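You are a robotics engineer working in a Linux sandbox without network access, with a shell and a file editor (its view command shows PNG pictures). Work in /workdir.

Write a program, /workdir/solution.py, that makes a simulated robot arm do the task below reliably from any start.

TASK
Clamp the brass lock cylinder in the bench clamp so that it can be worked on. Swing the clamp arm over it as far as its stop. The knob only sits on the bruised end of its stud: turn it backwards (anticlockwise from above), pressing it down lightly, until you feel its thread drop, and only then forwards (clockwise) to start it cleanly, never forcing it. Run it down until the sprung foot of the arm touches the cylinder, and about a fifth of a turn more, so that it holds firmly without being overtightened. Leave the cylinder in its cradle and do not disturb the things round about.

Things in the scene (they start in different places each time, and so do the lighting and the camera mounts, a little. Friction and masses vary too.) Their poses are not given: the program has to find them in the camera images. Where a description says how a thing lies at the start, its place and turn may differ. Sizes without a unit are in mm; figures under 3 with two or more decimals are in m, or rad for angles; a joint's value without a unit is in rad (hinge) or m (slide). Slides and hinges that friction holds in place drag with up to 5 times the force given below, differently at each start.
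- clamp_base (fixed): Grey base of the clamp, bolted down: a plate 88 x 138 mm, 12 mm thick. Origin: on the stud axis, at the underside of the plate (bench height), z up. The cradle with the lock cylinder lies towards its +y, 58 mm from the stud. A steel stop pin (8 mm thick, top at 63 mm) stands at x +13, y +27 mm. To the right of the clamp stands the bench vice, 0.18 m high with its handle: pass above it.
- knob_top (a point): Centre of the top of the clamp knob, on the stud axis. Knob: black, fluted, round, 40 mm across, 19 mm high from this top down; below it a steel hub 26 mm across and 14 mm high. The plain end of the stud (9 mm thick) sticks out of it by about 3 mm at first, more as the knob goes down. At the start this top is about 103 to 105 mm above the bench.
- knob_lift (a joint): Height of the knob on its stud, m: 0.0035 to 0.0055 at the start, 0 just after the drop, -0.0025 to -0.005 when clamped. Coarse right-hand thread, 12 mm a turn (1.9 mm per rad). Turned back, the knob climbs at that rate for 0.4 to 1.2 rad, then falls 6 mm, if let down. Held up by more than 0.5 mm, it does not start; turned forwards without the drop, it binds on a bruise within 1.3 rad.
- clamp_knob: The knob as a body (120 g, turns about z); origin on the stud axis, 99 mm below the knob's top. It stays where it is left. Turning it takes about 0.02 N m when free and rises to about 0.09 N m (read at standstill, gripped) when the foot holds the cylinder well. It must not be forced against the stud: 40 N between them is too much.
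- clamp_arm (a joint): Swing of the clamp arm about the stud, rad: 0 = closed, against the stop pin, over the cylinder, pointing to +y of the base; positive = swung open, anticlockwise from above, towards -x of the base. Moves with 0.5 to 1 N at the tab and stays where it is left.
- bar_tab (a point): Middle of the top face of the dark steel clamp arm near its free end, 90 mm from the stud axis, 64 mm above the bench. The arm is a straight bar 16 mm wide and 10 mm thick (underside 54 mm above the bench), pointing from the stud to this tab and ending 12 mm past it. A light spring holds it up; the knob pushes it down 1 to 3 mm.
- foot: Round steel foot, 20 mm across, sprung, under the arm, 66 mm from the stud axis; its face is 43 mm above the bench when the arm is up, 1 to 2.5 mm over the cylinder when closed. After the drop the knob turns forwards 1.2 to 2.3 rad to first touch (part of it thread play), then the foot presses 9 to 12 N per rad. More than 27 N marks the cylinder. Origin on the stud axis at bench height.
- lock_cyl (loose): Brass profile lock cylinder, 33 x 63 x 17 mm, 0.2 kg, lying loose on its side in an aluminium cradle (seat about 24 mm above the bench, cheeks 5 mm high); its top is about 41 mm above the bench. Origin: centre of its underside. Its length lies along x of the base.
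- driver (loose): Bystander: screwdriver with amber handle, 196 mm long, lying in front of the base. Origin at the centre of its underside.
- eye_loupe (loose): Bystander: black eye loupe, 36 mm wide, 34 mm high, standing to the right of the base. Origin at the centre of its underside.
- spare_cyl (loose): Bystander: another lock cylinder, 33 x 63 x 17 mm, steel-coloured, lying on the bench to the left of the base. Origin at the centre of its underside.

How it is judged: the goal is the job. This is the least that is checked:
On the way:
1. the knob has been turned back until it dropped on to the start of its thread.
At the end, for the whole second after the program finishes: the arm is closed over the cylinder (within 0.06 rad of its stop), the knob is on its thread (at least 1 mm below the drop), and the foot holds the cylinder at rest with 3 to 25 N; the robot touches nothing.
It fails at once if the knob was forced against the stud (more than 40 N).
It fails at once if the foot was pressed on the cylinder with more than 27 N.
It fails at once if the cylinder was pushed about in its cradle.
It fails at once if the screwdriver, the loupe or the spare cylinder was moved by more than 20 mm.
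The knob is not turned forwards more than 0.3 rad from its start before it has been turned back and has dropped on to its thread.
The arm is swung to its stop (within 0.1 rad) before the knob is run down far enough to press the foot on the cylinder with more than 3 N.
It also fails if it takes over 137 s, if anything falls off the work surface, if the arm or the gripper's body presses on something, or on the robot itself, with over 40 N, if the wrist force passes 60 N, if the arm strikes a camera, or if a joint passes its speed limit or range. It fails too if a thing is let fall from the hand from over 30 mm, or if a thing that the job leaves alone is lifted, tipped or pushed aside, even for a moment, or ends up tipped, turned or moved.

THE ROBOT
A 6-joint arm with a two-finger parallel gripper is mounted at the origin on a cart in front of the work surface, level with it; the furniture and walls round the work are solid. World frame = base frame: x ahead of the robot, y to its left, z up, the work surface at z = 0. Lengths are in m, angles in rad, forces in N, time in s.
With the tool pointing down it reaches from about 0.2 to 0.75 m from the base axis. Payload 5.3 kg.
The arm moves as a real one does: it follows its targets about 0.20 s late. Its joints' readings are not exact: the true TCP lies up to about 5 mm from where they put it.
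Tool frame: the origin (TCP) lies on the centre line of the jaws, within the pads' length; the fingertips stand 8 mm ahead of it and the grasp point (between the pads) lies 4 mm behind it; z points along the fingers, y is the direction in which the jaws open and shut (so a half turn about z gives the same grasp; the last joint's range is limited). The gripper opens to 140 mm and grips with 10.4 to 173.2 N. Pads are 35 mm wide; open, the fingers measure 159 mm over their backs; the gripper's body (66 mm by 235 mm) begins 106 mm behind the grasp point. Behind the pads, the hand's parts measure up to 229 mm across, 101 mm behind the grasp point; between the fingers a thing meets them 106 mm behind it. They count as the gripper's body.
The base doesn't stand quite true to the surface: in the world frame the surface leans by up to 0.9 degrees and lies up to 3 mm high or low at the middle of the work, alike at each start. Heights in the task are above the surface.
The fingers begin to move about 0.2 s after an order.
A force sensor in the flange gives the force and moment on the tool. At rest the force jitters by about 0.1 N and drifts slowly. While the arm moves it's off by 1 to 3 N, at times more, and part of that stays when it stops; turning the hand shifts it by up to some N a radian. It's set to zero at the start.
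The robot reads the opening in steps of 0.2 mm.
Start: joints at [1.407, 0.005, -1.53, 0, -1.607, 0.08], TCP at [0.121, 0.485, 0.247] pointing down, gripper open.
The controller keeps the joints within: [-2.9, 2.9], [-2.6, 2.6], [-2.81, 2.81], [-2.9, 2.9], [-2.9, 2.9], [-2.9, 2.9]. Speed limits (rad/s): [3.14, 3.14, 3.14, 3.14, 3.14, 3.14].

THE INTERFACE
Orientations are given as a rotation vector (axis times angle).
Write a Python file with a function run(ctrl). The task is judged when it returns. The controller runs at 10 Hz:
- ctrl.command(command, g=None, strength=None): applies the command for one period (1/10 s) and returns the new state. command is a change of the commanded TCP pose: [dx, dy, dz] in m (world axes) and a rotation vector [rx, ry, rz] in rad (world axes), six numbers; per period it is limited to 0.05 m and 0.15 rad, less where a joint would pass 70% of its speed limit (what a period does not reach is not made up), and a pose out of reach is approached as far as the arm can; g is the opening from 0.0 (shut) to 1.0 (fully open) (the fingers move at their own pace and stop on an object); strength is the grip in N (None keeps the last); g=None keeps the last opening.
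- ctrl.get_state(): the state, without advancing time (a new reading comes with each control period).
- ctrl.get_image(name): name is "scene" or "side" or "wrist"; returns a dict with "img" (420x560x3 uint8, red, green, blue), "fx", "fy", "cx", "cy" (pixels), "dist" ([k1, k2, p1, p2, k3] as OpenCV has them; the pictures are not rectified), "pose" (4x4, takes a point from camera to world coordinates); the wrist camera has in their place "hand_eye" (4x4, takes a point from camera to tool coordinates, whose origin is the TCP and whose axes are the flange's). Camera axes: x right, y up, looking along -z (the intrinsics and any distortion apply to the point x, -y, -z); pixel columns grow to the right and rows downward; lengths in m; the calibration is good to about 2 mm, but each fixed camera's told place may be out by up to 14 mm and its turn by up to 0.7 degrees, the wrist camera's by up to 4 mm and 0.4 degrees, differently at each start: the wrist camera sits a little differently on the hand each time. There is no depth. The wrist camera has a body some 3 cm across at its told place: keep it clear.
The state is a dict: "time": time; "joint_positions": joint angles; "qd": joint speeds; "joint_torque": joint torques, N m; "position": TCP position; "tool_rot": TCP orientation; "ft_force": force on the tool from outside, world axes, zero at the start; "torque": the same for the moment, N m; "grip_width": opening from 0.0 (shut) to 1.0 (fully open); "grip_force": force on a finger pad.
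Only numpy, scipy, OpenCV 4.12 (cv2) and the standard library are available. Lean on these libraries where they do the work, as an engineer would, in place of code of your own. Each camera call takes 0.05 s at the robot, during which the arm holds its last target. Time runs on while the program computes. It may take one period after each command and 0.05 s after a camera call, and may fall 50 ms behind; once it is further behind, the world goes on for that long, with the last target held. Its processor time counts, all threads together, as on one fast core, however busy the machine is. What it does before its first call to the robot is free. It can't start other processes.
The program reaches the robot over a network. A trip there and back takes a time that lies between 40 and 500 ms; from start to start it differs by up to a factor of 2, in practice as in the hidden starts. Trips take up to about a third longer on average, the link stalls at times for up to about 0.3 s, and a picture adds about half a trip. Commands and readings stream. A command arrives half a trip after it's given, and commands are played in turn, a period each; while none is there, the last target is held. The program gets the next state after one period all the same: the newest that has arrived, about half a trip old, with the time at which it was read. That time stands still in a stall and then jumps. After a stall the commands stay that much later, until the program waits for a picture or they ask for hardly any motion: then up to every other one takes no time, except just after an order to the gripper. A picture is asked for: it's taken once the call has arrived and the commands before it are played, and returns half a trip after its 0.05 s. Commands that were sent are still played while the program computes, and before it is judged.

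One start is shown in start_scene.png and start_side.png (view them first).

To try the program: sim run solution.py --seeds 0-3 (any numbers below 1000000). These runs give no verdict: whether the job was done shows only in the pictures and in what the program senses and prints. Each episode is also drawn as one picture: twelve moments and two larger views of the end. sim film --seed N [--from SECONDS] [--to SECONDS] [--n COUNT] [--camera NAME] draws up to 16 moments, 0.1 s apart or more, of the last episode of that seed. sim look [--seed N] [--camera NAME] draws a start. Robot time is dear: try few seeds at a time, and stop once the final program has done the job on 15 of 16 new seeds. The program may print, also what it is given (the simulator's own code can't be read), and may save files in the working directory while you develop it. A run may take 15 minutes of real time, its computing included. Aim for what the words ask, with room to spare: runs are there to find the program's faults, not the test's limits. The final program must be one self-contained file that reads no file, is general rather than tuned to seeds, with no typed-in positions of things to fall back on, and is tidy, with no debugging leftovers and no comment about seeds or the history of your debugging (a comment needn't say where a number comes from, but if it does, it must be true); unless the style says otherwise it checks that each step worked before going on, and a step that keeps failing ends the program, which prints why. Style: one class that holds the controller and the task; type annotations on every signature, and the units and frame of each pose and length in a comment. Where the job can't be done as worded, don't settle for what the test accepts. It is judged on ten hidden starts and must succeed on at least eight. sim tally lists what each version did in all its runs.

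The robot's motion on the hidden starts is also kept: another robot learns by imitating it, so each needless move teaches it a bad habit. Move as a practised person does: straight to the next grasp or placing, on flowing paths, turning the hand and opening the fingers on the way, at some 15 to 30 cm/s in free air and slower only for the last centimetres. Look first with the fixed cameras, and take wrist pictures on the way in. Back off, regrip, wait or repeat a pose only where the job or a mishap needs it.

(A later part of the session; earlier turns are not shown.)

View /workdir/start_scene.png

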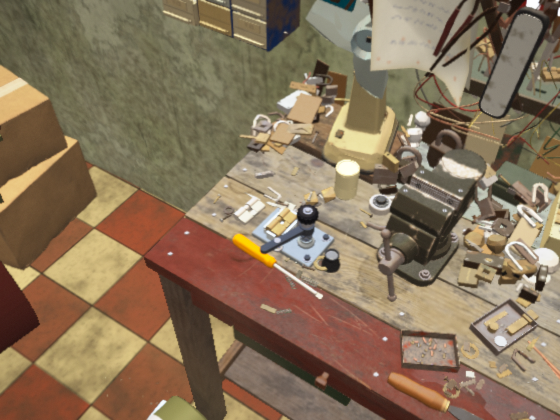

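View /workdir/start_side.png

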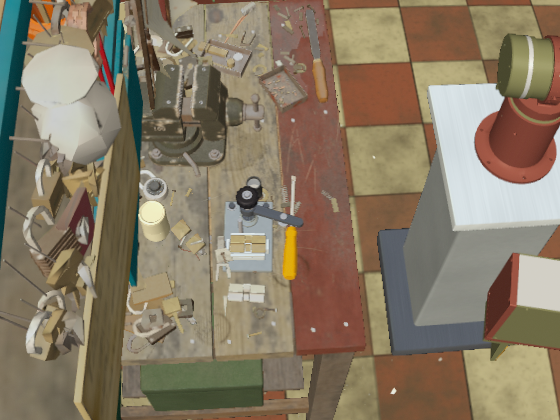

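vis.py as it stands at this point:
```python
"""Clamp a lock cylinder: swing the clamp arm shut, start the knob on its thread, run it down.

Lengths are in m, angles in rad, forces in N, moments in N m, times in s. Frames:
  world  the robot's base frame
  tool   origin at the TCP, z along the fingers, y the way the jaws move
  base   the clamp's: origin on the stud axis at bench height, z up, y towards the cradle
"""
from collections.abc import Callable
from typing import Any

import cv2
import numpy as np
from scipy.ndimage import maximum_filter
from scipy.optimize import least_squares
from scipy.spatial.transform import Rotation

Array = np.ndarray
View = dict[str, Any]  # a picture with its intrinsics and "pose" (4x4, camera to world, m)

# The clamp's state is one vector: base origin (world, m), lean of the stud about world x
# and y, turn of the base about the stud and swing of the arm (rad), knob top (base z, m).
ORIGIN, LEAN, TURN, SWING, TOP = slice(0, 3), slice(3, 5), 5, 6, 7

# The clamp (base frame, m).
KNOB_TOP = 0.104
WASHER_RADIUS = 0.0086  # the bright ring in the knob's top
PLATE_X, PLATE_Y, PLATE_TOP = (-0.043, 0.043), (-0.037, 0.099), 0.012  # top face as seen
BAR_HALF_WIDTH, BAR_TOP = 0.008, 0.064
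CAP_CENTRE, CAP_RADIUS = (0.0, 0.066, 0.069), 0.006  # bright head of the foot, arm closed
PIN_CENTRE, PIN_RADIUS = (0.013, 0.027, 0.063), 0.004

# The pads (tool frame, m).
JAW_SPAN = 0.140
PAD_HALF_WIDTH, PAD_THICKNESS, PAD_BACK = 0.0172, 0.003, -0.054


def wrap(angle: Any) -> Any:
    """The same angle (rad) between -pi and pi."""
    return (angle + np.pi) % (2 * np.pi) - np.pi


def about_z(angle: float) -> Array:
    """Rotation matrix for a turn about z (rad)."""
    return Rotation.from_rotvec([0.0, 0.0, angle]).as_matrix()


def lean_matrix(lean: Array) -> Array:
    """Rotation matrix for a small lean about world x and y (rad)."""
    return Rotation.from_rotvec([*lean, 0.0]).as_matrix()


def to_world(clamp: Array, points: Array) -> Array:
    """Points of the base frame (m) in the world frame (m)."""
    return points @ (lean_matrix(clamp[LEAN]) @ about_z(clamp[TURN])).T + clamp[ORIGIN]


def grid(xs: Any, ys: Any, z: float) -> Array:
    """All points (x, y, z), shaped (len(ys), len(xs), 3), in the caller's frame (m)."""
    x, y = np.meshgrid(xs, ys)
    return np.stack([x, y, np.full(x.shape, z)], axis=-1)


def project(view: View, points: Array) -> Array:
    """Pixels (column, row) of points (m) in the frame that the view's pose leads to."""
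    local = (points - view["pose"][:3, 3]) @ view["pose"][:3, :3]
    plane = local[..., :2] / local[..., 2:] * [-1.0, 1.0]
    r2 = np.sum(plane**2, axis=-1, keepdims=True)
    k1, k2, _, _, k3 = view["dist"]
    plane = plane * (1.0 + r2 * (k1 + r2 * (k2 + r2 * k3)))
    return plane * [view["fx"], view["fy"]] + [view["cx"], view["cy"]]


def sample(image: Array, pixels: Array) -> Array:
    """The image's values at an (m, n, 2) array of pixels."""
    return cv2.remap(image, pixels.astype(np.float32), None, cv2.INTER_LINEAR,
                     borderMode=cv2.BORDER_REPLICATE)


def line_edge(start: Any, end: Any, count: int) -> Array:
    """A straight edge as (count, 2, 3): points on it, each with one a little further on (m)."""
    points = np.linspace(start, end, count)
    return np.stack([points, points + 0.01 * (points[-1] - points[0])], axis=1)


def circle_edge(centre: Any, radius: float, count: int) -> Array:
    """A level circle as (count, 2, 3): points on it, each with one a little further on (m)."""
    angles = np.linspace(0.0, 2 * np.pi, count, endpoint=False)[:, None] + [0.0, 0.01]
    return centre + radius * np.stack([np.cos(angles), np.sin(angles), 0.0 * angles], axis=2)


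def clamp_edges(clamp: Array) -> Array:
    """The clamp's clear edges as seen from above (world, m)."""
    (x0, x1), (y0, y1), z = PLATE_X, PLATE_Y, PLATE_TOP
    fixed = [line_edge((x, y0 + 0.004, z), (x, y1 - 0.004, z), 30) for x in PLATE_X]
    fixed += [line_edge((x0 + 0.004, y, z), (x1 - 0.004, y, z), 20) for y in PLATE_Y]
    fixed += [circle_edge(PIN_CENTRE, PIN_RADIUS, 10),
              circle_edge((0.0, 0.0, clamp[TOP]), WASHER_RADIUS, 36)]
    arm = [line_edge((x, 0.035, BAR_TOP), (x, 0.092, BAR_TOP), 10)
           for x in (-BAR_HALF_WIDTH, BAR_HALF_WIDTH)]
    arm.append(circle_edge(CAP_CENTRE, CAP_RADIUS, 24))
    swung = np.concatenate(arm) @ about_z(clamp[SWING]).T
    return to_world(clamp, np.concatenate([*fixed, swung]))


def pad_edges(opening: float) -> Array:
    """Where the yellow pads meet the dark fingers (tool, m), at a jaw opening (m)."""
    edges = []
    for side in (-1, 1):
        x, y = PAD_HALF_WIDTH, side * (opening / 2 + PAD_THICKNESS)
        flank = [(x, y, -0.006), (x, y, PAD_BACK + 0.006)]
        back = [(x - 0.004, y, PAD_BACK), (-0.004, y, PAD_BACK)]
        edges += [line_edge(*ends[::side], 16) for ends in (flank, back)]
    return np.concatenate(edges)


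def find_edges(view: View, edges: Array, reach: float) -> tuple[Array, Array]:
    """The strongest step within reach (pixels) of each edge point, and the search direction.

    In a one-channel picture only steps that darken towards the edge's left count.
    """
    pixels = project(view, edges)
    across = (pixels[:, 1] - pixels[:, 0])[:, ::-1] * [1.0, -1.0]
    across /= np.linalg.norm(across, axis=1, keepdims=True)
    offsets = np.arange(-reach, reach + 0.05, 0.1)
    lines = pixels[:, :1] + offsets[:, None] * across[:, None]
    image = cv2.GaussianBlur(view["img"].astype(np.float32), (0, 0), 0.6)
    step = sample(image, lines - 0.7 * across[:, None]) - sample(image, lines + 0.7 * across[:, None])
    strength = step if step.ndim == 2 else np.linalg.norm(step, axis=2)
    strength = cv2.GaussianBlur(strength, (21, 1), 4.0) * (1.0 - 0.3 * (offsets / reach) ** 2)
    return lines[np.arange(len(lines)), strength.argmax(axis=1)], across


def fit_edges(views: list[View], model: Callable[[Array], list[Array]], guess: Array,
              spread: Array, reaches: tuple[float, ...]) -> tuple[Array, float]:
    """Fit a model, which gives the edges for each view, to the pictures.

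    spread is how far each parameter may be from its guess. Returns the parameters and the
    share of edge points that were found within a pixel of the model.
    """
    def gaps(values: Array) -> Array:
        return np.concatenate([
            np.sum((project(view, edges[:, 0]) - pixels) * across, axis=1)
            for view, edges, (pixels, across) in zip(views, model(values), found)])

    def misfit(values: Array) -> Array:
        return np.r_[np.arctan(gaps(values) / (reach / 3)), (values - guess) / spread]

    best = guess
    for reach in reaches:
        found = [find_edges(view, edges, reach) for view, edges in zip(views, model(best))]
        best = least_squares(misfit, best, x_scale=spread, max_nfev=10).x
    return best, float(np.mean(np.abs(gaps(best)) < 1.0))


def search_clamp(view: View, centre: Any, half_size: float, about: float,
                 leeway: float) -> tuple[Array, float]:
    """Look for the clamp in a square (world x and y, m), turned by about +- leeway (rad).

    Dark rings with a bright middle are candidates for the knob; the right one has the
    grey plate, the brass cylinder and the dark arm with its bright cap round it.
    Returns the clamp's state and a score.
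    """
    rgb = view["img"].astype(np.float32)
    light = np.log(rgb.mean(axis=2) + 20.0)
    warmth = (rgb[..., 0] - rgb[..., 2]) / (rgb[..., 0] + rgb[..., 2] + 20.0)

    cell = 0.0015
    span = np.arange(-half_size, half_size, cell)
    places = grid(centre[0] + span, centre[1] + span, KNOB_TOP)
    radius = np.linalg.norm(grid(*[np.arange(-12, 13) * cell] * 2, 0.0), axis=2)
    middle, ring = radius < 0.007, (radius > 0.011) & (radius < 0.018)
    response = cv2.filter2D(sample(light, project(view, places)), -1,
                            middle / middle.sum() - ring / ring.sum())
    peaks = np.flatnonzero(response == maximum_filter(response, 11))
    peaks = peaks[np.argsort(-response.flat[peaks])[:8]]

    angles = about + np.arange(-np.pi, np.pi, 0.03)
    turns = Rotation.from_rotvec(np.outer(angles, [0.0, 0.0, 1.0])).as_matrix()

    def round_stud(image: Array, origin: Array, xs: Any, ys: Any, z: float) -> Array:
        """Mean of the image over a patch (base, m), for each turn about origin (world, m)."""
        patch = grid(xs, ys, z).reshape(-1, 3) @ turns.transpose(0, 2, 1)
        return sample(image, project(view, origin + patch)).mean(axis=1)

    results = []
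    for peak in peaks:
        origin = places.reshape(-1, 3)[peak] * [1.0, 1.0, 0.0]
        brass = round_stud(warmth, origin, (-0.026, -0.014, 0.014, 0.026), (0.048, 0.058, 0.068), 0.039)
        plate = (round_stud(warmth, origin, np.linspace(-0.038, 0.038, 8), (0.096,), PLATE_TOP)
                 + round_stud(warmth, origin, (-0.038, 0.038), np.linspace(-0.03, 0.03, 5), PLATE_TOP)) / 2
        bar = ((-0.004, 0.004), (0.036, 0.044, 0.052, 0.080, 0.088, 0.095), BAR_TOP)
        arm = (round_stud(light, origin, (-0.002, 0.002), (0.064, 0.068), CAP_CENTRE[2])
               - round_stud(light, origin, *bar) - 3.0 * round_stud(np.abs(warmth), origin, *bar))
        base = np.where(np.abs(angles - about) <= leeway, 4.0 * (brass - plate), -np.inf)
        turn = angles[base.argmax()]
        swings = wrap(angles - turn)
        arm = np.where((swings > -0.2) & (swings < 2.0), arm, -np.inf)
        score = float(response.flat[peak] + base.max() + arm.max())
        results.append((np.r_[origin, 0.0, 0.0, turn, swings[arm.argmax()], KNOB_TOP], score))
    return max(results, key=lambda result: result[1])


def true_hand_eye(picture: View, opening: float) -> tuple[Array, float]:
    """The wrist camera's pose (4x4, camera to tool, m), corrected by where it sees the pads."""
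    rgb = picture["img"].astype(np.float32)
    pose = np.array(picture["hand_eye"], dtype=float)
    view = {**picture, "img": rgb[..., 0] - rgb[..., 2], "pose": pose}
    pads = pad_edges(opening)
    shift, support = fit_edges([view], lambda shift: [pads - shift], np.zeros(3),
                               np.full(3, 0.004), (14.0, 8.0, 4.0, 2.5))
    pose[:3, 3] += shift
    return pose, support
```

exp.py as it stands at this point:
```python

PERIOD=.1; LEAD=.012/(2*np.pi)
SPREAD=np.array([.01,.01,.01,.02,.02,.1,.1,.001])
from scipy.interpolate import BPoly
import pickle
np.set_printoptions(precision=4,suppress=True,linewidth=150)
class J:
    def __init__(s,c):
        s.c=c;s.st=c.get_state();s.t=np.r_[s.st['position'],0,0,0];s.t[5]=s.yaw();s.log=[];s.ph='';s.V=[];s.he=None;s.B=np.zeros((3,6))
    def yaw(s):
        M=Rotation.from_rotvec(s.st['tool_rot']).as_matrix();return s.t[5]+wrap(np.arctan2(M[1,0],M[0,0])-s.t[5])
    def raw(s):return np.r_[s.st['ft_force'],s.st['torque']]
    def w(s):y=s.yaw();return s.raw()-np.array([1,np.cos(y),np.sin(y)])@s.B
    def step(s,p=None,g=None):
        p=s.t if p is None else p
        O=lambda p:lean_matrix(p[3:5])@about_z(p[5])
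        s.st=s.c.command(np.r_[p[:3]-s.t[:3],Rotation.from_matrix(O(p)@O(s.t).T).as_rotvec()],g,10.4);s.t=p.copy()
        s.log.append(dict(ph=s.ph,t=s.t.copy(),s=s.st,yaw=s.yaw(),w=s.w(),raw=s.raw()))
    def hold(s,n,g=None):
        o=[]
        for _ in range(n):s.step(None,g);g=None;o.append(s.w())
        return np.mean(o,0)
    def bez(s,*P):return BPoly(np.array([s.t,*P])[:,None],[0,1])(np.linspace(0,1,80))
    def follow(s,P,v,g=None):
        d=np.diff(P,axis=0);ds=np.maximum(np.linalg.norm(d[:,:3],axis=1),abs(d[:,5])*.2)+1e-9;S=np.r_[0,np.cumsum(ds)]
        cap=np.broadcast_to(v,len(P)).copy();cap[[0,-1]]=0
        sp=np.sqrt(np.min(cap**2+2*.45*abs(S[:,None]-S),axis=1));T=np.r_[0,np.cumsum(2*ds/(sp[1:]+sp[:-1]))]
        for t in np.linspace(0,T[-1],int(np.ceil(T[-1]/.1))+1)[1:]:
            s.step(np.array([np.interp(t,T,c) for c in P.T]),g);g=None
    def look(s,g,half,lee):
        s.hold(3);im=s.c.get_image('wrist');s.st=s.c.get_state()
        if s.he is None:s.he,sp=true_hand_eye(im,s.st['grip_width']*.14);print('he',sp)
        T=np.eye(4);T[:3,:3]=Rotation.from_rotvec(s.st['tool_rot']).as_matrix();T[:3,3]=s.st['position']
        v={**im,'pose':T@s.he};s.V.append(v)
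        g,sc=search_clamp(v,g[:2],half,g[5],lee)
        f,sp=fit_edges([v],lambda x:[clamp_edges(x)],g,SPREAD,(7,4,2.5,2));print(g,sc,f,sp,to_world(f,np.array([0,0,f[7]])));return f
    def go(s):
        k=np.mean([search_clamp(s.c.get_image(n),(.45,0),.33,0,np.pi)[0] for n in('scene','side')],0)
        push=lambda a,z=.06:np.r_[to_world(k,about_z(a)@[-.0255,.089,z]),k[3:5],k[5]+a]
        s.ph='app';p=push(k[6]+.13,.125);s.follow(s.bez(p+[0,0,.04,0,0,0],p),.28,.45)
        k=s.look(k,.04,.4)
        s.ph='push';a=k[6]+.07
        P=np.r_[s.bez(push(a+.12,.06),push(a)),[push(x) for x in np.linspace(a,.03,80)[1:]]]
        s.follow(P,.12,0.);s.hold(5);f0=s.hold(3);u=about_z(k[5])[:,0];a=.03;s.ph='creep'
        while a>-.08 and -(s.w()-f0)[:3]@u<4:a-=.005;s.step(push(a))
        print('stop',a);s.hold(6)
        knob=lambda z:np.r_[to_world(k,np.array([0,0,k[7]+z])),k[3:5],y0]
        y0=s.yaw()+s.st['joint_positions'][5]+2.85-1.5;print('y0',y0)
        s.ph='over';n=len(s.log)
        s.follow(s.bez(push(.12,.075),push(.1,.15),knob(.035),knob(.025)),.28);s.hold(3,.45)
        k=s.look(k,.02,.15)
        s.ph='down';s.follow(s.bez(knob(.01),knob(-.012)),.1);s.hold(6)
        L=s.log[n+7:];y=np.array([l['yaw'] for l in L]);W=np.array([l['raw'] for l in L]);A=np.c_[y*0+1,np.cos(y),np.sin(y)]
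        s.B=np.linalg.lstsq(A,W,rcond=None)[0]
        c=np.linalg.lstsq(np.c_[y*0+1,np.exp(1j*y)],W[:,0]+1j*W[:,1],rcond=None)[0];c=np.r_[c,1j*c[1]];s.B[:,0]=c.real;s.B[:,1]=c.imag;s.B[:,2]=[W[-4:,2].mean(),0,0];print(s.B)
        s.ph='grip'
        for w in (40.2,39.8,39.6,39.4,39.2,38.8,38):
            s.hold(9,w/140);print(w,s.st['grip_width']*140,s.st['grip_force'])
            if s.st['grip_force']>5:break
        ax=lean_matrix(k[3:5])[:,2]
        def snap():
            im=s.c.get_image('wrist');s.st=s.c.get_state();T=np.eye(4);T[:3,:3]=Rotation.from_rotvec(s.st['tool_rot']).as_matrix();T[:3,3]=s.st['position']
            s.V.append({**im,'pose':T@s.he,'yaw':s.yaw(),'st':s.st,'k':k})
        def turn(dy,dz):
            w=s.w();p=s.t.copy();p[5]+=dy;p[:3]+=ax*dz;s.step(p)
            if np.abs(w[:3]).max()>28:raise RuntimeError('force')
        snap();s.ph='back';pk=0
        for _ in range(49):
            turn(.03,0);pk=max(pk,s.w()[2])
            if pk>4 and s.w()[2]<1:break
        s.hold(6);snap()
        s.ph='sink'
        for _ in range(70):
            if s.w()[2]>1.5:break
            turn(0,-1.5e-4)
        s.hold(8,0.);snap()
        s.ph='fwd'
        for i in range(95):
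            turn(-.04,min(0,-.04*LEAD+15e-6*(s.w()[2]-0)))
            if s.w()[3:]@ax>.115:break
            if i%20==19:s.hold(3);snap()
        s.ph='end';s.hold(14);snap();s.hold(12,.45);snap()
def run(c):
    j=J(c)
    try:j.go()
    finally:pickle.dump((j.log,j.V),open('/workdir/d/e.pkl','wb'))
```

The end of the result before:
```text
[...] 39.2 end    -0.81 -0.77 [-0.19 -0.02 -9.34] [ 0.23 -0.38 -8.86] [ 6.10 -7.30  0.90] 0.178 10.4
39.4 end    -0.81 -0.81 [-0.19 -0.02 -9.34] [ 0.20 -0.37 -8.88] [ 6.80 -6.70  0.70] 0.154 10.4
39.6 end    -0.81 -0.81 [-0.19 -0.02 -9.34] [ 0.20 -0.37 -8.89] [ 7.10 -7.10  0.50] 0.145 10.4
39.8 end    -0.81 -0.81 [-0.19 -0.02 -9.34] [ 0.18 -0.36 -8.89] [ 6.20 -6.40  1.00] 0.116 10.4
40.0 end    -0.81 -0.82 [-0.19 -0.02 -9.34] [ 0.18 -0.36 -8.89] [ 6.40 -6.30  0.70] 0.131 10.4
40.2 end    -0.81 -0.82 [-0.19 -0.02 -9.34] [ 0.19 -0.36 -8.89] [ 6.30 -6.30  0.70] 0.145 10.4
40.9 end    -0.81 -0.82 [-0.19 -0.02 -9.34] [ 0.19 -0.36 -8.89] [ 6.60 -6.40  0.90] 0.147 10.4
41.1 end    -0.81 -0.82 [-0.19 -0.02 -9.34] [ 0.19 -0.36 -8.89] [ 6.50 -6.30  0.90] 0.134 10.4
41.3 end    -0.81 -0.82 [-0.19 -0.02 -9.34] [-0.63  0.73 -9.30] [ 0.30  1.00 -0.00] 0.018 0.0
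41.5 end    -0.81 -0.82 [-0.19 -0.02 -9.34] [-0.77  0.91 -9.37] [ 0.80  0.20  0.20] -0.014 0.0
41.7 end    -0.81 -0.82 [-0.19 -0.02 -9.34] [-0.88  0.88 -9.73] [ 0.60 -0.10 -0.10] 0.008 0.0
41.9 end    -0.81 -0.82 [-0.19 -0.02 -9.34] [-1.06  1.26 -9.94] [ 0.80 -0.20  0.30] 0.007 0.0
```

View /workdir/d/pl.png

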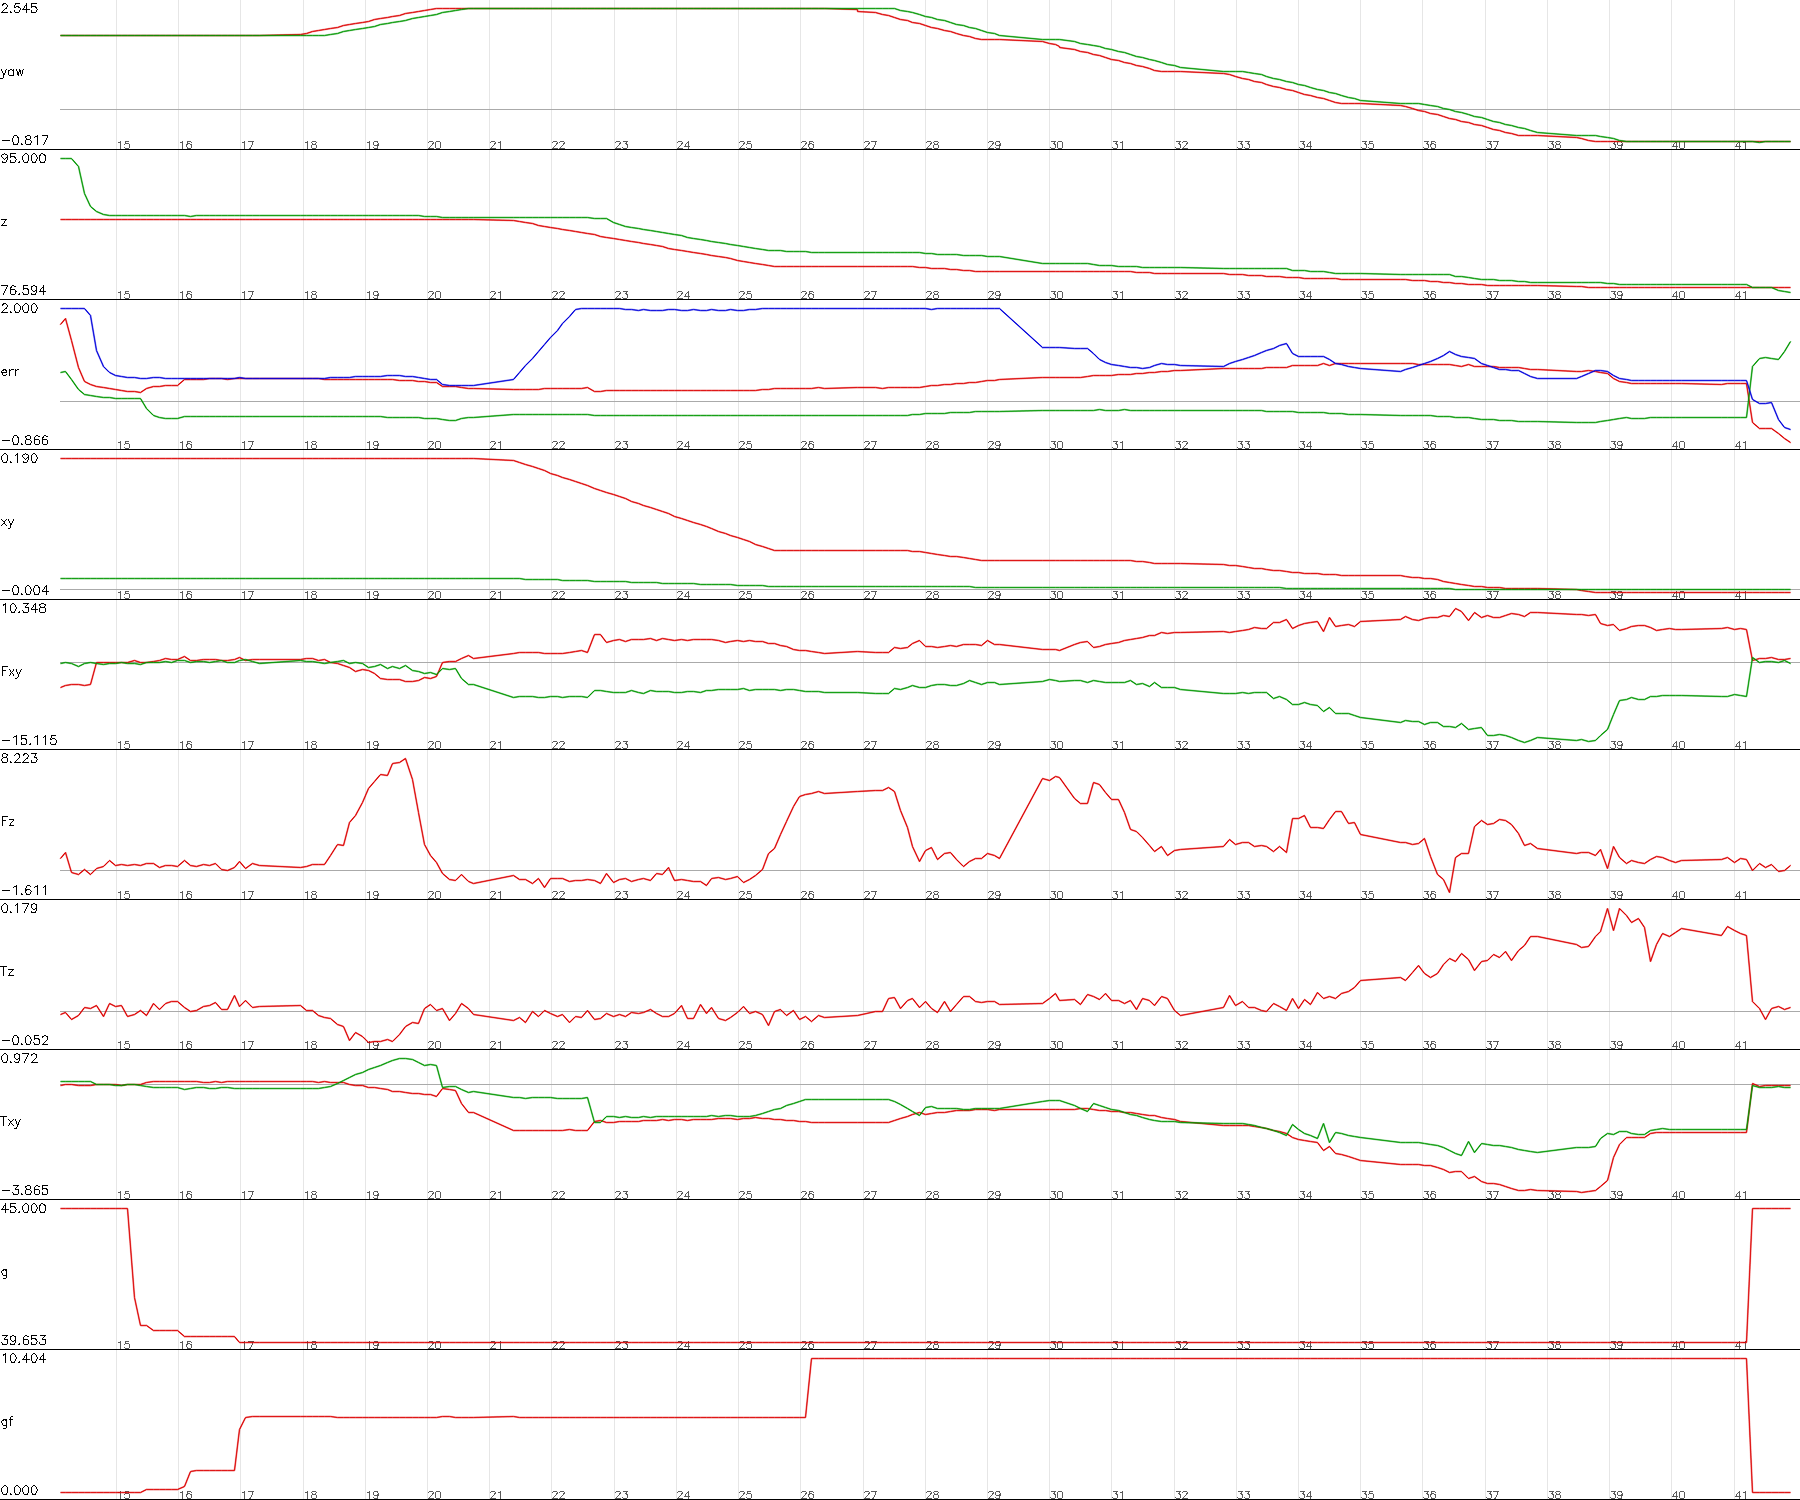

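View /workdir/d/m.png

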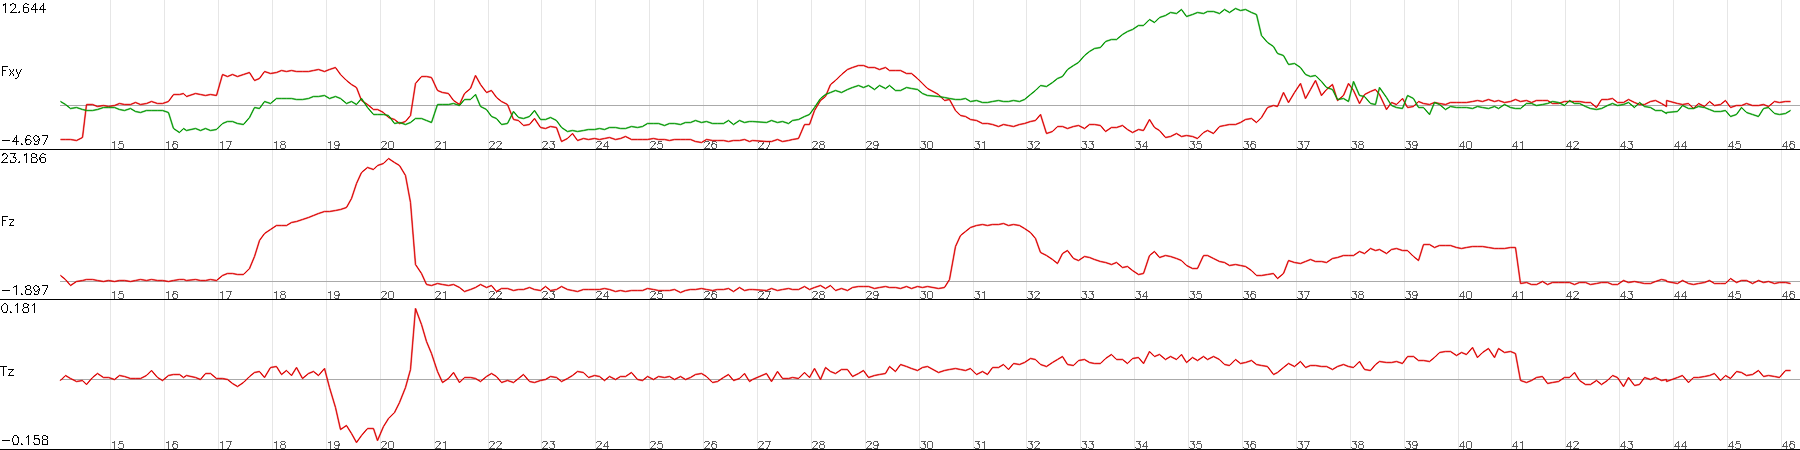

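```bash
cd /workdir; python3 - <<'E'
s=open('vis.py').read()
s=s.replace("from scipy.ndimage","from scipy.interpolate import BPoly\nfrom scipy.ndimage")
s=s.replace('''ORIGIN, LEAN,''','''# A hand pose is laid out alike: TCP (world, m), lean, turn of tool x from world x (rad).
ORIGIN, LEAN,''')
s=s.replace('''# The pads (tool''','''# The thread; turns of the knob are in rad.
LEAD = 0.012 / (2 * np.pi)  # m per rad
MOST_BACK = 1.5  # the drop comes within 1.2
PAST_DROP = 0.17  # turned on past the drop, so that the thread's end is clear
TOUCH_RANGE = (1.2, 2.3)  # forwards from the drop to the foot's first touch
TIGHTEN = 2 * np.pi / 5

# The pads (tool''')
s=s.replace('''-0.054
''','''-0.054

# Jaw orders: opening (m) and strength (N).
JAWS_CLEAR = (0.063, 10.4)
JAWS_SHUT = (0.0, 10.4)
JAWS_LIGHT = (0.0396, 10.4)  # so light a hold that the knob can slide between the pads
JAWS_FIRM = (0.036, 15.0)

# Motion.
PERIOD = 0.1  # s
FREE_SPEED, NEAR_SPEED, ACCELERATION = 0.28, 0.12, 0.45  # m/s, m/s, m/s^2
TURN_RADIUS = 0.2  # m of path that one rad of hand turn counts as
PUSH_RADIUS, PUSH_HEIGHT, LOOK_HEIGHT = 0.089, 0.060, 0.130  # TCP (base, m)
GRIP_DEPTH = 0.008  # TCP below the knob's top, m
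MOST_PRESS, MOST_FORCE = 25.0, 40.0  # N, along the tool and in any direction
''')
s+='''

def find_touch(felt: Array) -> tuple[float, float]:
    """Where the torque begins to climb (rad forwards from the drop) and its slope (N m/rad).

    Rows of felt: turn from the drop (rad), force (tool, N), torque against the turn (N m).
    Side loads and the sensor's drift are fitted too. While no climb shows yet, the answer
    lies in the part of the turn that is still to come.
    """
    turned, force, torque = felt[:, 0], felt[:, 1:4], felt[:, 4]
    noise = 0.015
    usual = np.array([0.07, 0.02, 0.0, 0.0, 0.0, 0.0])
    spread = np.array([0.03, 0.02, 0.01, 0.0007, 0.0007, 0.002])
    knees = np.arange(TOUCH_RANGE[0] - 0.2, TOUCH_RANGE[1] + 0.2, 0.025)
    wanted = np.r_[torque / noise, usual / spread]
    costs, slopes = [], []
    for knee in knees:
        terms = np.c_[np.maximum(turned - knee, 0.0), np.ones(len(felt)), turned - 1.0, force]
        system = np.r_[terms / noise, np.diag(1.0 / spread)]
        factors, cost, _, _ = np.linalg.lstsq(system, wanted, rcond=None)
        costs.append(cost[0])
        slopes.append(factors[0])
    weights = np.exp((min(costs) - np.array(costs)) / 2)
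    touch = np.clip(np.average(knees, weights=weights), *TOUCH_RANGE)
    return float(touch), float(np.average(slopes, weights=weights))


class ClampJob:
    """The robot's controller and the steps of the job. A failed step raises RuntimeError."""

    def __init__(self, ctrl: Any) -> None:
        self.ctrl = ctrl
        self.state = ctrl.get_state()
        self.target = np.r_[self.state["position"], 0.0, 0.0, 0.0]  # commanded hand pose
        self.target[TURN] = self.hand_turn()
        self.clamp = np.zeros(8)  # the clamp's state as last seen
        self.hand_eye: Array | None = None  # 4x4, wrist camera to tool, m
        self.sensor_shift = np.zeros((3, 6))  # idle wrench = [1, cos, sin](hand turn) @ this

    # Sensing

    def tool_pose(self) -> Array:
        """The measured pose (4x4, tool to world, m)."""
        pose = np.eye(4)
        pose[:3, :3] = Rotation.from_rotvec(self.state["tool_rot"]).as_matrix()
        pose[:3, 3] = self.state["position"]
        return pose

    def hand_turn(self) -> float:
        """The measured turn of the hand (rad, anticlockwise from above), not wrapped."""
        x, y = self.tool_pose()[:2, 0]
        return float(self.target[TURN] + wrap(np.arctan2(y, x) - self.target[TURN]))

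    def reading(self) -> Array:
        """The hand's turn (rad), then the sensor's force and moment (world, N and N m)."""
        return np.r_[self.hand_turn(), self.state["ft_force"], self.state["torque"]]

    def learn_sensor_shift(self, readings: Array) -> None:
        """Fit how the idle sensor shifts as the hand turns, from readings in free air."""
        turn, wrench = readings[:, 0], readings[:, 1:]
        terms = np.c_[np.ones(len(turn)), np.cos(turn), np.sin(turn)]
        self.sensor_shift = np.linalg.lstsq(terms, wrench, rcond=None)[0]
        # The level force is a fixed part and one that turns with the hand; the vertical is fixed.
        fixed, turning = np.linalg.lstsq(np.c_[terms[:, 0], np.exp(1j * turn)],
                                         wrench[:, 0] + 1j * wrench[:, 1], rcond=None)[0]
        level = np.array([fixed, turning, 1j * turning])
        self.sensor_shift[:, :3] = np.c_[level.real, level.imag, [wrench[-8:, 2].mean(), 0, 0]]

    def load(self) -> tuple[Array, float]:
        """Force on the hand (world, N) and torque about its axis (N m, anticlockwise)."""
        turn, *wrench = self.reading()
        wrench = wrench - np.array([1.0, np.cos(turn), np.sin(turn)]) @ self.sensor_shift
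        return wrench[:3], float(-wrench[3:] @ self.tool_pose()[:3, 2])

    def press(self) -> float:
        """How hard the hand presses down (N)."""
        return float(self.load()[0][2])

    # Moving

    def step(self, pose: Array, jaws: tuple[float, float] | None = None) -> Array:
        """Command a hand pose (world, m and rad) for one period. Returns the sensor's reading."""
        new, old = (lean_matrix(p[LEAN]) @ about_z(p[TURN]) for p in (pose, self.target))
        change = np.r_[(pose - self.target)[ORIGIN], Rotation.from_matrix(new @ old.T).as_rotvec()]
        order = {"g": jaws[0] / JAW_SPAN, "strength": jaws[1]} if jaws else {}
        self.state = self.ctrl.command(change, **order)
        self.target = pose.copy()
        return self.reading()

    def hold(self, periods: int) -> list[Array]:
        """Keep still. Returns the sensor's readings."""
        return [self.step(self.target) for _ in range(periods)]

    def wait_for(self, condition: Callable[[], bool], periods: int) -> bool:
        """Keep still until the condition holds, at most so many periods."""
        for _ in range(periods):
            if condition():
                return True
            self.hold(1)
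        return condition()

    def curve(self, *poses: Array) -> Array:
        """A Bezier path from the commanded pose by these hand poses (world, m and rad)."""
        return BPoly(np.array([self.target, *poses])[:, None], [0, 1])(np.linspace(0, 1, 200))

    def follow(self, path: Array, speed: float,
               jaws: tuple[float, float] | None = None) -> list[Array]:
        """Run along hand poses (world, m and rad) at up to speed (m/s), easing in and out.

        The jaws get their order once the hand is under way. Returns the sensor's readings.
        """
        steps = np.diff(path, axis=0)
        lengths = np.maximum(np.linalg.norm(steps[:, ORIGIN], axis=1),
                             TURN_RADIUS * np.abs(steps[:, TURN])) + 1e-9
        gone = np.r_[0.0, np.cumsum(lengths)]
        speeds = np.minimum(speed, np.sqrt(2 * ACCELERATION * np.minimum(gone, gone[-1] - gone)))
        times = np.r_[0.0, np.cumsum(2 * lengths / (speeds[1:] + speeds[:-1]))]
        ticks = np.linspace(0.0, times[-1], max(3, int(np.ceil(times[-1] / PERIOD))) + 1)[1:]
        poses = np.stack([np.interp(ticks, times, column) for column in path.T], axis=1)
        readings = []
        for index, pose in enumerate(poses):
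            readings.append(self.step(pose, jaws if index == 2 else None))
            if np.linalg.norm(self.load()[0]) > MOST_FORCE:
                raise RuntimeError("the hand ran into something")
        return readings

    def pushing_pose(self, swing: float, height: float = PUSH_HEIGHT) -> Array:
        """Hand pose (world) with the fingers' edge on the arm at a swing (rad); height: base, m."""
        tcp = about_z(swing) @ [-BAR_HALF_WIDTH - PAD_HALF_WIDTH, PUSH_RADIUS, height]
        return np.r_[to_world(self.clamp, tcp), self.clamp[LEAN], self.clamp[TURN] + swing]

    def knob_pose(self, height: float, turn: float) -> Array:
        """Hand pose (world) on the stud axis at a height (base, m) and turn (rad)."""
        return np.r_[to_world(self.clamp, np.array([0.0, 0.0, height])), self.clamp[LEAN], turn]

    def screw(self, turn: float, sink: float) -> None:
        """One period on the knob: turn (rad, anticlockwise), sink (m), yield to side loads."""
        force, _ = self.load()
        if abs(force[2]) > MOST_PRESS or np.linalg.norm(force) > MOST_FORCE:
            raise RuntimeError("the load on the knob grew too high")
        pose = self.target.copy()
        pose[ORIGIN] -= sink * lean_matrix(pose[LEAN])[:, 2]
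        pose[:2] += 1e-5 * force[:2]
        pose[TURN] += turn
        self.step(pose)

    # Looking

    def look_from_afar(self) -> None:
        """Place the clamp to about 15 mm with the two fixed cameras."""
        for _ in range(3):
            views = [self.ctrl.get_image(name) for name in ("scene", "side")]
            # The square searched covers the arm's reach ahead of the robot.
            best, _ = max((search_clamp(view, (0.45, 0.0), 0.33, 0.0, np.pi) for view in views),
                          key=lambda result: result[1])
            clamps, scores = zip(*(search_clamp(view, best[:2], 0.05, best[TURN], 0.4)
                                   for view in views))
            if min(scores) > 1.0:
                self.clamp = np.mean(clamps, axis=0)
                return
        raise RuntimeError("the fixed cameras do not show the clamp")

    def look_closely(self, half_size: float, leeway: float) -> None:
        """Fit the clamp in a wrist picture, within half_size (m) and leeway (rad) of the last."""
        for _ in range(3):
            self.hold(3)
            picture = self.ctrl.get_image("wrist")
            self.state = self.ctrl.get_state()
            if np.linalg.norm(self.state["position"] - self.target[ORIGIN]) > 0.002:
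                continue
            if self.hand_eye is None:
                hand_eye, support = true_hand_eye(picture, self.state["grip_width"] * JAW_SPAN)
                if support < 0.7:
                    continue
                self.hand_eye = hand_eye
            view = {**picture, "pose": self.tool_pose() @ self.hand_eye}
            guess, _ = search_clamp(view, self.clamp[:2], half_size, self.clamp[TURN], leeway)
            spread = np.array([0.01, 0.01, 0.01, 0.02, 0.02, 0.1, 0.1, 0.001])
            clamp, support = fit_edges([view], lambda values: [clamp_edges(values)], guess, spread,
                                       (7.0, 4.0, 2.5, 2.0))
            if support > 0.72:
                self.clamp = clamp
                return
        raise RuntimeError("the wrist camera does not show the clamp and the pads clearly")

    # The job

    def approach_arm(self) -> None:
        """Go to just behind the arm's free end, above it, and look."""
        above = self.pushing_pose(self.clamp[SWING] + 0.15, LOOK_HEIGHT)
        higher = self.pushing_pose(self.clamp[SWING] + 0.15, LOOK_HEIGHT + 0.04)
        self.follow(self.curve(higher, above), FREE_SPEED, JAWS_CLEAR)
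        self.look_closely(0.04, 0.4)

    def swing_arm(self) -> None:
        """Come down behind the arm and push it round with shut fingers until the stop is felt."""
        start, swing = self.clamp[SWING] + 0.07, -0.03
        down = self.curve(self.pushing_pose(start + 0.08, LOOK_HEIGHT),
                          self.pushing_pose(start + 0.08, LOOK_HEIGHT - 0.01),
                          self.pushing_pose(start + 0.10), self.pushing_pose(start))
        arc = [self.pushing_pose(angle) for angle in np.linspace(start, swing, 80)[1:]]
        self.follow(np.r_[down, arc], NEAR_SPEED, JAWS_SHUT)
        drag = self.state["grip_force"]  # the hand lags, so the arm is still sliding

        def at_stop() -> bool:
            return self.state["grip_force"] > drag + 0.8

        self.wait_for(lambda: at_stop() or self.hand_turn() < self.target[TURN] + 0.005, 12)
        while not at_stop() and swing > -0.07:
            swing -= 0.004
            self.step(self.pushing_pose(swing))

    def shut_arm_and_reach_knob(self) -> None:
        """Shut the arm, see from above the knob that it is shut, and lower the fingers round it.

        The hand arrives turned so that the last joint has room for the turn back.
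        """
        for _ in range(3):
            self.swing_arm()
            here, knob = self.state["position"], self.clamp[ORIGIN]
            mid_turn = (self.hand_turn() + self.state["joint_positions"][5]
                        + np.arctan2(knob[1], knob[0]) - np.arctan2(here[1], here[0]))
            turn = mid_turn + 2.8 - MOST_BACK
            over = self.curve(self.pushing_pose(0.12, 0.075), self.pushing_pose(0.1, 0.15),
                              self.knob_pose(LOOK_HEIGHT + 0.01, turn),
                              self.knob_pose(LOOK_HEIGHT, turn))
            readings = self.follow(over, FREE_SPEED, JAWS_CLEAR)
            self.look_closely(0.02, 0.15)
            if self.clamp[SWING] < 0.035:
                break
        else:
            raise RuntimeError("the clamp arm does not reach its stop")
        grasp = self.knob_pose(self.clamp[TOP] - GRIP_DEPTH, turn)
        readings = np.array(readings + self.follow(self.curve(grasp), NEAR_SPEED) + self.hold(2))
        self.learn_sensor_shift(readings[readings[:, 0] > self.clamp[TURN] + 0.03])

    def grip_lightly(self) -> None:
        """Close on the knob with a few N."""
        opening, strength = JAWS_LIGHT
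        for squeeze in (0.0, 0.0001, 0.0003, 0.0006, 0.002):
            self.step(self.target, (opening - squeeze, strength))
            if self.wait_for(lambda: self.state["grip_force"] > 3.5
                             and self.state["grip_width"] * JAW_SPAN < opening + 0.001, 14):
                return
        raise RuntimeError("the fingers get no hold on the knob")

    def turn_back(self, limit: float) -> float:
        """Turn back until the thread gives way, at most to limit. Hand turns in and out (rad).

        The hand keeps its height, so the climbing knob slides up between the pads and is
        pressed down by their friction alone.
        """
        peak = 0.0
        for _ in range(60):
            press = self.press()
            peak = max(peak, press)
            if (peak > 2.5 and press < 0.15 * peak) or self.hand_turn() > limit - 0.01:
                break
            self.screw(min(0.04, limit - self.target[TURN]), 0.0)
        return self.hand_turn()

    def let_down(self, turn: float) -> bool:
        """Finish turning to turn (rad) and lower the knob until it sits. True if it dropped."""
        height, sunk = self.state["position"][2], 0.0
        while self.target[TURN] < turn - 0.005:
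            self.screw(min(0.04, turn - self.target[TURN]), 0.0)
        while sunk < 0.012:
            sink = 0.0005 if sunk < 0.0045 else 0.00025
            self.screw(0.0, sink)
            sunk += sink
            if self.press() > 1.5 and sunk > 0.004:
                return height - self.state["position"][2] > 0.003
        raise RuntimeError("the knob finds no seat on the stud")

    def start_thread(self, limit: float) -> float:
        """Drop the knob on to its thread, turning at most to limit. Returns the drop's turn (rad)."""
        for _ in range(2):
            drop = self.turn_back(limit)
            if self.let_down(min(drop + PAST_DROP, limit)):
                return drop
        raise RuntimeError("the knob does not drop on to its thread")

    def run_down(self, drop: float) -> None:
        """Turn forwards from the drop (hand turn, rad) to a fifth of a turn past first touch."""
        self.step(self.target, JAWS_FIRM)
        felt: list[Array] = []
        touch, slope, pace = TOUCH_RANGE[1], 0.0, 0.0
        while (left := self.target[TURN] - (drop - touch - TIGHTEN)) > 0.005:
            # The knob is pressed down while the thread takes, and after that only followed.
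            starting = drop - self.target[TURN] < 0.6
            pace = min(pace + 0.02, 0.06 if starting else 0.08, 0.02 + 0.12 * left, left)
            excess = self.press() - (4.0 if starting else 0.0)
            self.screw(-pace, pace * LEAD * np.clip(1.0 - excess / 5.0, 0.0, 2.0))

            force, torque = self.load()
            turned = drop - self.hand_turn()
            if turned > 0.0:
                felt.append(np.r_[turned, force @ self.tool_pose()[:3, :3], torque])
                touch, slope = find_touch(np.array(felt))
                if min(row[4] for row in felt[-2:]) > (0.12 if turned < TOUCH_RANGE[0] else 0.25):
                    raise RuntimeError("the knob binds and must not be forced")
        self.wait_for(lambda: self.hand_turn() < self.target[TURN] + 0.02, 12)
        if slope * TIGHTEN < 0.03:
            raise RuntimeError("the foot was not felt to press on the cylinder")
        print(f"Clamped: the foot touched {touch:.2f} rad after the drop, and a fifth of a turn "
              f"more raised the torque by {slope * TIGHTEN:.2f} N m.")

    def let_go(self) -> None:
        """Open the fingers and lift the hand 50 mm."""
        self.step(self.target, JAWS_CLEAR)
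        self.wait_for(lambda: self.state["grip_width"] * JAW_SPAN > 0.044, 15)
        self.follow(self.curve(self.target + [0.0, 0.0, 0.05, 0.0, 0.0, 0.0]), FREE_SPEED)

    def run(self) -> None:
        """Do the job; if a step fails, say why and leave the clamp alone."""
        try:
            self.look_from_afar()
            self.approach_arm()
            try:
                self.shut_arm_and_reach_knob()
                self.grip_lightly()
                self.run_down(self.start_thread(self.target[TURN] + MOST_BACK))
            finally:
                self.let_go()
        except RuntimeError as failure:
            print(f"Stopped: {failure}.")


def run(ctrl: Any) -> None:
    """Entry point."""
    ClampJob(ctrl).run()
'''
# one view per fit is all that is needed
s=s.replace("def fit_edges(views: list[View], model: Callable[[Array], list[Array]], guess","def fit_edges(view: View, model: Callable[[Array], Array], guess")
s=s.replace("Fit a model, which gives the edges for each view, to the pictures.","Fit a model, which gives edges (m) for its parameters, to the picture.")
s=s.replace('''np.concatenate([
            np.sum((project(view, edges[:, 0]) - pixels) * across, axis=1)
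            for view, edges, (pixels, across) in zip(views, model(values), found)])''',"np.sum((project(view, model(values)[:, 0]) - pixels) * across, axis=1)")
s=s.replace("found = [find_edges(view, edges, reach) for view, edges in zip(views, model(best))]","pixels, across = find_edges(view, model(best), reach)")
s=s.replace("fit_edges([view], lambda shift: [pads - shift]","fit_edges(view, lambda shift: pads - shift")
s=s.replace('''fit_edges([view], lambda values: [clamp_edges(values)], guess, spread,
                                       (7.0''',"fit_edges(view, clamp_edges, guess, spread, (7.0")
# keep one running list of readings
s=s.replace('''@ this
''','''@ this
        self.readings: list[Array] = []  # the sensor's, one for each period
''')
s=s.replace("None = None) -> Array:\n        \"\"\"Command a hand pose (world, m and rad) for one period. Returns the sensor's reading.","None = None) -> None:\n        \"\"\"Command a hand pose (world, m and rad), and perhaps the jaws, for one period.")
s=s.replace("        return self.reading()\n","        self.readings.append(self.reading())\n")
s=s.replace('''-> list[Array]:
        """Keep still. Returns the sensor's readings."""
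        return [self.step(self.target) for _ in range(periods)]''','''-> None:
        """Keep still."""
        for _ in range(periods):
            self.step(self.target)''')
s=s.replace('''speed: float,
               jaws: tuple[float, float] | None = None) -> list[Array]:''',"speed: float, jaws: tuple[float, float] | None = None) -> None:")
s=s.replace(" under way. Returns the sensor's readings."," under way.").replace("        readings = []\n","").replace("readings.append(self.step(pose, jaws if index == 2 else None))","self.step(pose, jaws if index == 2 else None)").replace("        return readings\n","")
s=s.replace("            readings = self.follow(over","            self.readings.clear()\n            self.follow(over")
s=s.replace('''        readings = np.array(readings + self.follow(self.curve(grasp), NEAR_SPEED) + self.hold(2))
        self.learn_sensor_shift(readings[readings[:, 0] > self.clamp[TURN] + 0.03])''','''        self.follow(self.curve(grasp), NEAR_SPEED)
        self.hold(2)
        off_the_arm = [row for row in self.readings if row[0] > self.clamp[TURN] + 0.03]
        self.learn_sensor_shift(np.array(off_the_arm))''')
open('solution.py','w').write(s)
E
cat > wrap.py <<'E'

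import pickle
np.set_printoptions(precision=4,suppress=True,linewidth=170)
_fe=fit_edges;_sc=search_clamp
def fit_edges(*a):
    r=_fe(*a);print('  fit',r[0],round(r[1],2));return r
def search_clamp(*a):
    r=_sc(*a);print(f'[{r[1]:.1f}]',end='');return r
class Dev(ClampJob):
    log=[];ph='';pics=[]
    def step(s,p,j=None):
        super().step(p,j);y=s.hand_turn()
        s.log.append(dict(ph=s.ph,t=s.target.copy(),s=s.state,yaw=y,w=s.reading()[1:]-np.array([1,np.cos(y),np.sin(y)])@s.sensor_shift))
def _w(n):
    def f(s,*a):
        o=s.ph;s.ph=n;i=len(s.log);z=s.state['position'][2];y=s.hand_turn()
        r=getattr(ClampJob,n)(s,*a);s.ph=o;W=np.array([l['w'] for l in s.log[i:]])
        print(f"{n} t={s.state['time']:.1f} r={r} dyaw={s.hand_turn()-y:.2f} dz={(s.state['position'][2]-z)*1e3:.1f} Fz {W[:,2].min():.1f}..{W[:,2].max():.1f} Fxy {np.hypot(W[:,0],W[:,1]).max():.1f} gf {s.state['grip_force']:.1f} T {s.load()[1]:.3f}");return r
    setattr(Dev,n,f)
for n in 'swing_arm grip_lightly turn_back let_down run_down let_go'.split():_w(n)
def run(c):
    j=Dev(c);j.log=[];j.run();k=j.clamp.copy();name=f'r{int(k[0]*1e3)}_{int(k[1]*1e3)}';print(name)
    pickle.dump((j.log,),open(f'/workdir/d/{name}.pkl','wb'))
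    j.follow(j.curve(j.knob_pose(.13,1.6)),.28);j.look_closely(.02,.15)
E
cat solution.py wrap.py > dev.py; sim run dev.py --seeds 1-4
```

```text
seed 1: ran (28.22 s, 0.42 s of it while the program computed)
  peaks (forces smoothed over 0.04 s; joint_speed as a share of its limit): {'wrist_N': 23.84, 'joint_speed': 0.5}
  printed:
    [2.6][2.3][2.6][2.4]  fit [0.0032 0.0024 0.0008] 1.0
    [1.9]  fit [ 0.4857  0.1532 -0.0076 -0.0035  0.0225  0.202   1.0325  0.1039] 0.89
    swing_arm t=7.9 r=None dyaw=-1.22 dz=-80.5 Fz -1.0..1.8 Fxy 15.7 gf 4.2 T -0.069
    [2.1]  fit [ 0.4874  0.1517 -0.0064 -0.0026  0.018   0.2053 -0.0054  0.1044] 0.92
    grip_lightly t=12.2 r=None dyaw=-0.00 dz=-22.2 Fz -0.7..13.0 Fxy 17.8 gf 9.0 T 0.001
    turn_back t=15.6 r=2.8086612484972893 dyaw=1.13 dz=-0.5 Fz 1.0..14.7 Fxy 19.0 gf 5.9 T 0.033
    let_down t=17.8 r=True dyaw=0.22 dz=-4.7 Fz -1.3..2.7 Fxy 10.7 gf 6.0 T 0.064
    Clamped: the foot touched 1.20 rad after the drop, and a fifth of a turn more raised the torque by 0.11 N m.
    run_down t=22.7 r=None dyaw=-2.66 dz=-4.3 Fz 2.4..15.1 Fxy 17.0 gf 15.0 T 0.146
    let_go t=24.1 r=None dyaw=-0.02 dz=4.2 Fz -1.4..14.2 Fxy 11.3 gf 0.0 T 0.008
    r487_151
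    [1.5]  fit [ 0.486   0.1522 -0.0097 -0.013   0.0241  0.2028 -0.0049  0.101 ] 0.93
seed 2: ran (29.88 s, 0.38 s of it while the program computed)
  peaks (forces smoothed over 0.04 s; joint_speed as a share of its limit): {'wrist_N': 10.75, 'joint_speed': 0.48}
  printed:
    [2.7][2.4][2.7][2.4]  fit [ 0.0045 -0.0009 -0.0001] 1.0
    [2.2]  fit [ 0.4831  0.0935 -0.0063  0.0042  0.0173 -0.248   1.2327  0.1043] 0.9
    swing_arm t=7.9 r=None dyaw=-1.41 dz=-79.7 Fz -5.4..1.3 Fxy 10.2 gf 3.5 T -0.010
    [2.5]  fit [ 0.4832  0.0932 -0.0062  0.0063  0.0137 -0.2426 -0.0026  0.1048] 0.94
    grip_lightly t=12.2 r=None dyaw=0.00 dz=-16.5 Fz -0.9..4.0 Fxy 6.9 gf 3.5 T -0.017
    turn_back t=14.8 r=2.4034658743940103 dyaw=0.85 dz=-0.8 Fz -0.3..8.6 Fxy 8.7 gf 5.5 T 0.004
    let_down t=16.5 r=True dyaw=0.19 dz=-3.9 Fz -1.3..1.6 Fxy 6.0 gf 5.5 T 0.005
    Clamped: the foot touched 1.96 rad after the drop, and a fifth of a turn more raised the torque by 0.13 N m.
    run_down t=22.9 r=None dyaw=-3.40 dz=-5.1 Fz -1.6..9.1 Fxy 8.3 gf 15.0 T 0.132
    let_go t=24.3 r=None dyaw=-0.01 dz=2.0 Fz -1.0..2.9 Fxy 7.5 gf 0.0 T 0.025
    r483_93
    [1.8]  fit [ 0.4826  0.0946 -0.0076 -0.0039  0.0169 -0.2474 -0.0005  0.1006] 0.93
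seed 3: ran (28.97 s, 0.43 s of it while the program computed)
  peaks (forces smoothed over 0.04 s; joint_speed as a share of its limit): {'wrist_N': 18.62, 'joint_speed': 0.48}
  printed:
    [2.6][2.2][2.6][2.2]  fit [ 0.0014 -0.0004  0.0019] 1.0
    [2.3]  fit [ 0.4713  0.0877 -0.0086 -0.0031  0.0268  0.0463  0.9403  0.1056] 0.93
    swing_arm t=8.6 r=None dyaw=-1.12 dz=-80.7 Fz -3.5..0.8 Fxy 8.1 gf 3.6 T -0.014
    [2.4]  fit [ 0.4714  0.0856 -0.0077  0.0011  0.0249  0.0513 -0.0048  0.1059] 0.93
    grip_lightly t=13.6 r=None dyaw=-0.00 dz=-30.5 Fz -0.3..5.6 Fxy 6.8 gf 5.4 T 0.038
    turn_back t=15.5 r=2.029046984078099 dyaw=0.47 dz=0.0 Fz 1.3..8.9 Fxy 6.9 gf 5.5 T -0.015
    let_down t=17.5 r=True dyaw=0.29 dz=-4.7 Fz -2.0..3.3 Fxy 5.8 gf 5.5 T -0.005
    Clamped: the foot touched 1.20 rad after the drop, and a fifth of a turn more raised the torque by 0.06 N m.
    run_down t=22.6 r=None dyaw=-2.73 dz=-4.5 Fz 2.9..11.8 Fxy 17.6 gf 15.0 T 0.183
    let_go t=24.1 r=None dyaw=-0.01 dz=1.4 Fz -0.4..3.1 Fxy 18.0 gf 0.0 T 0.016
    r471_85
    [1.1]  fit [ 0.4693  0.0866 -0.0119 -0.0163  0.0301  0.0519 -0.0047  0.1015] 0.94
seed 4: ran (32.33 s, 0.38 s of it while the program computed)
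  peaks (forces smoothed over 0.04 s; joint_speed as a share of its limit): {'wrist_N': 9.78, 'joint_speed': 0.48}
  printed:
    [2.2][2.0][2.2][2.0]  fit [ 0.001  -0.0004 -0.0021] 1.0
    [1.9]  fit [ 0.4944  0.0953 -0.0055 -0.0042  0.0224 -0.2941  1.1244  0.1035] 0.93
    swing_arm t=8.8 r=None dyaw=-1.33 dz=-78.2 Fz -4.6..1.6 Fxy 8.9 gf 2.9 T -0.021
    [2.0]  fit [ 0.4947  0.094  -0.0049 -0.0035  0.018  -0.2886  0.0033  0.1034] 0.91
    grip_lightly t=13.8 r=None dyaw=-0.00 dz=-29.3 Fz -0.8..2.5 Fxy 3.7 gf 4.1 T -0.004
    turn_back t=17.4 r=2.724437120046779 dyaw=1.17 dz=-0.9 Fz -0.2..8.6 Fxy 5.7 gf 5.3 T 0.034
    let_down t=19.4 r=True dyaw=0.27 dz=-3.9 Fz -1.4..5.1 Fxy 5.4 gf 5.3 T 0.045
    Clamped: the foot touched 1.64 rad after the drop, and a fifth of a turn more raised the torque by 0.17 N m.
    run_down t=25.2 r=None dyaw=-3.16 dz=-5.4 Fz -0.7..9.9 Fxy 5.0 gf 15.0 T 0.178
    let_go t=26.7 r=None dyaw=-0.01 dz=-0.5 Fz -0.1..5.6 Fxy 2.8 gf 0.0 T 0.017
    r494_93
    [1.6]  fit [ 0.4942  0.0956 -0.0062 -0.0124  0.0201 -0.2937  0.0034  0.1002] 0.92
seed 1 drawn, picture: /workdir/pics/film_13_1.png
seed 2 drawn, picture: /workdir/pics/film_13_2.png
seed 3 drawn, picture: /workdir/pics/film_13_3.png
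seed 4 drawn, picture: /workdir/pics/film_13_4.png
4 run
```

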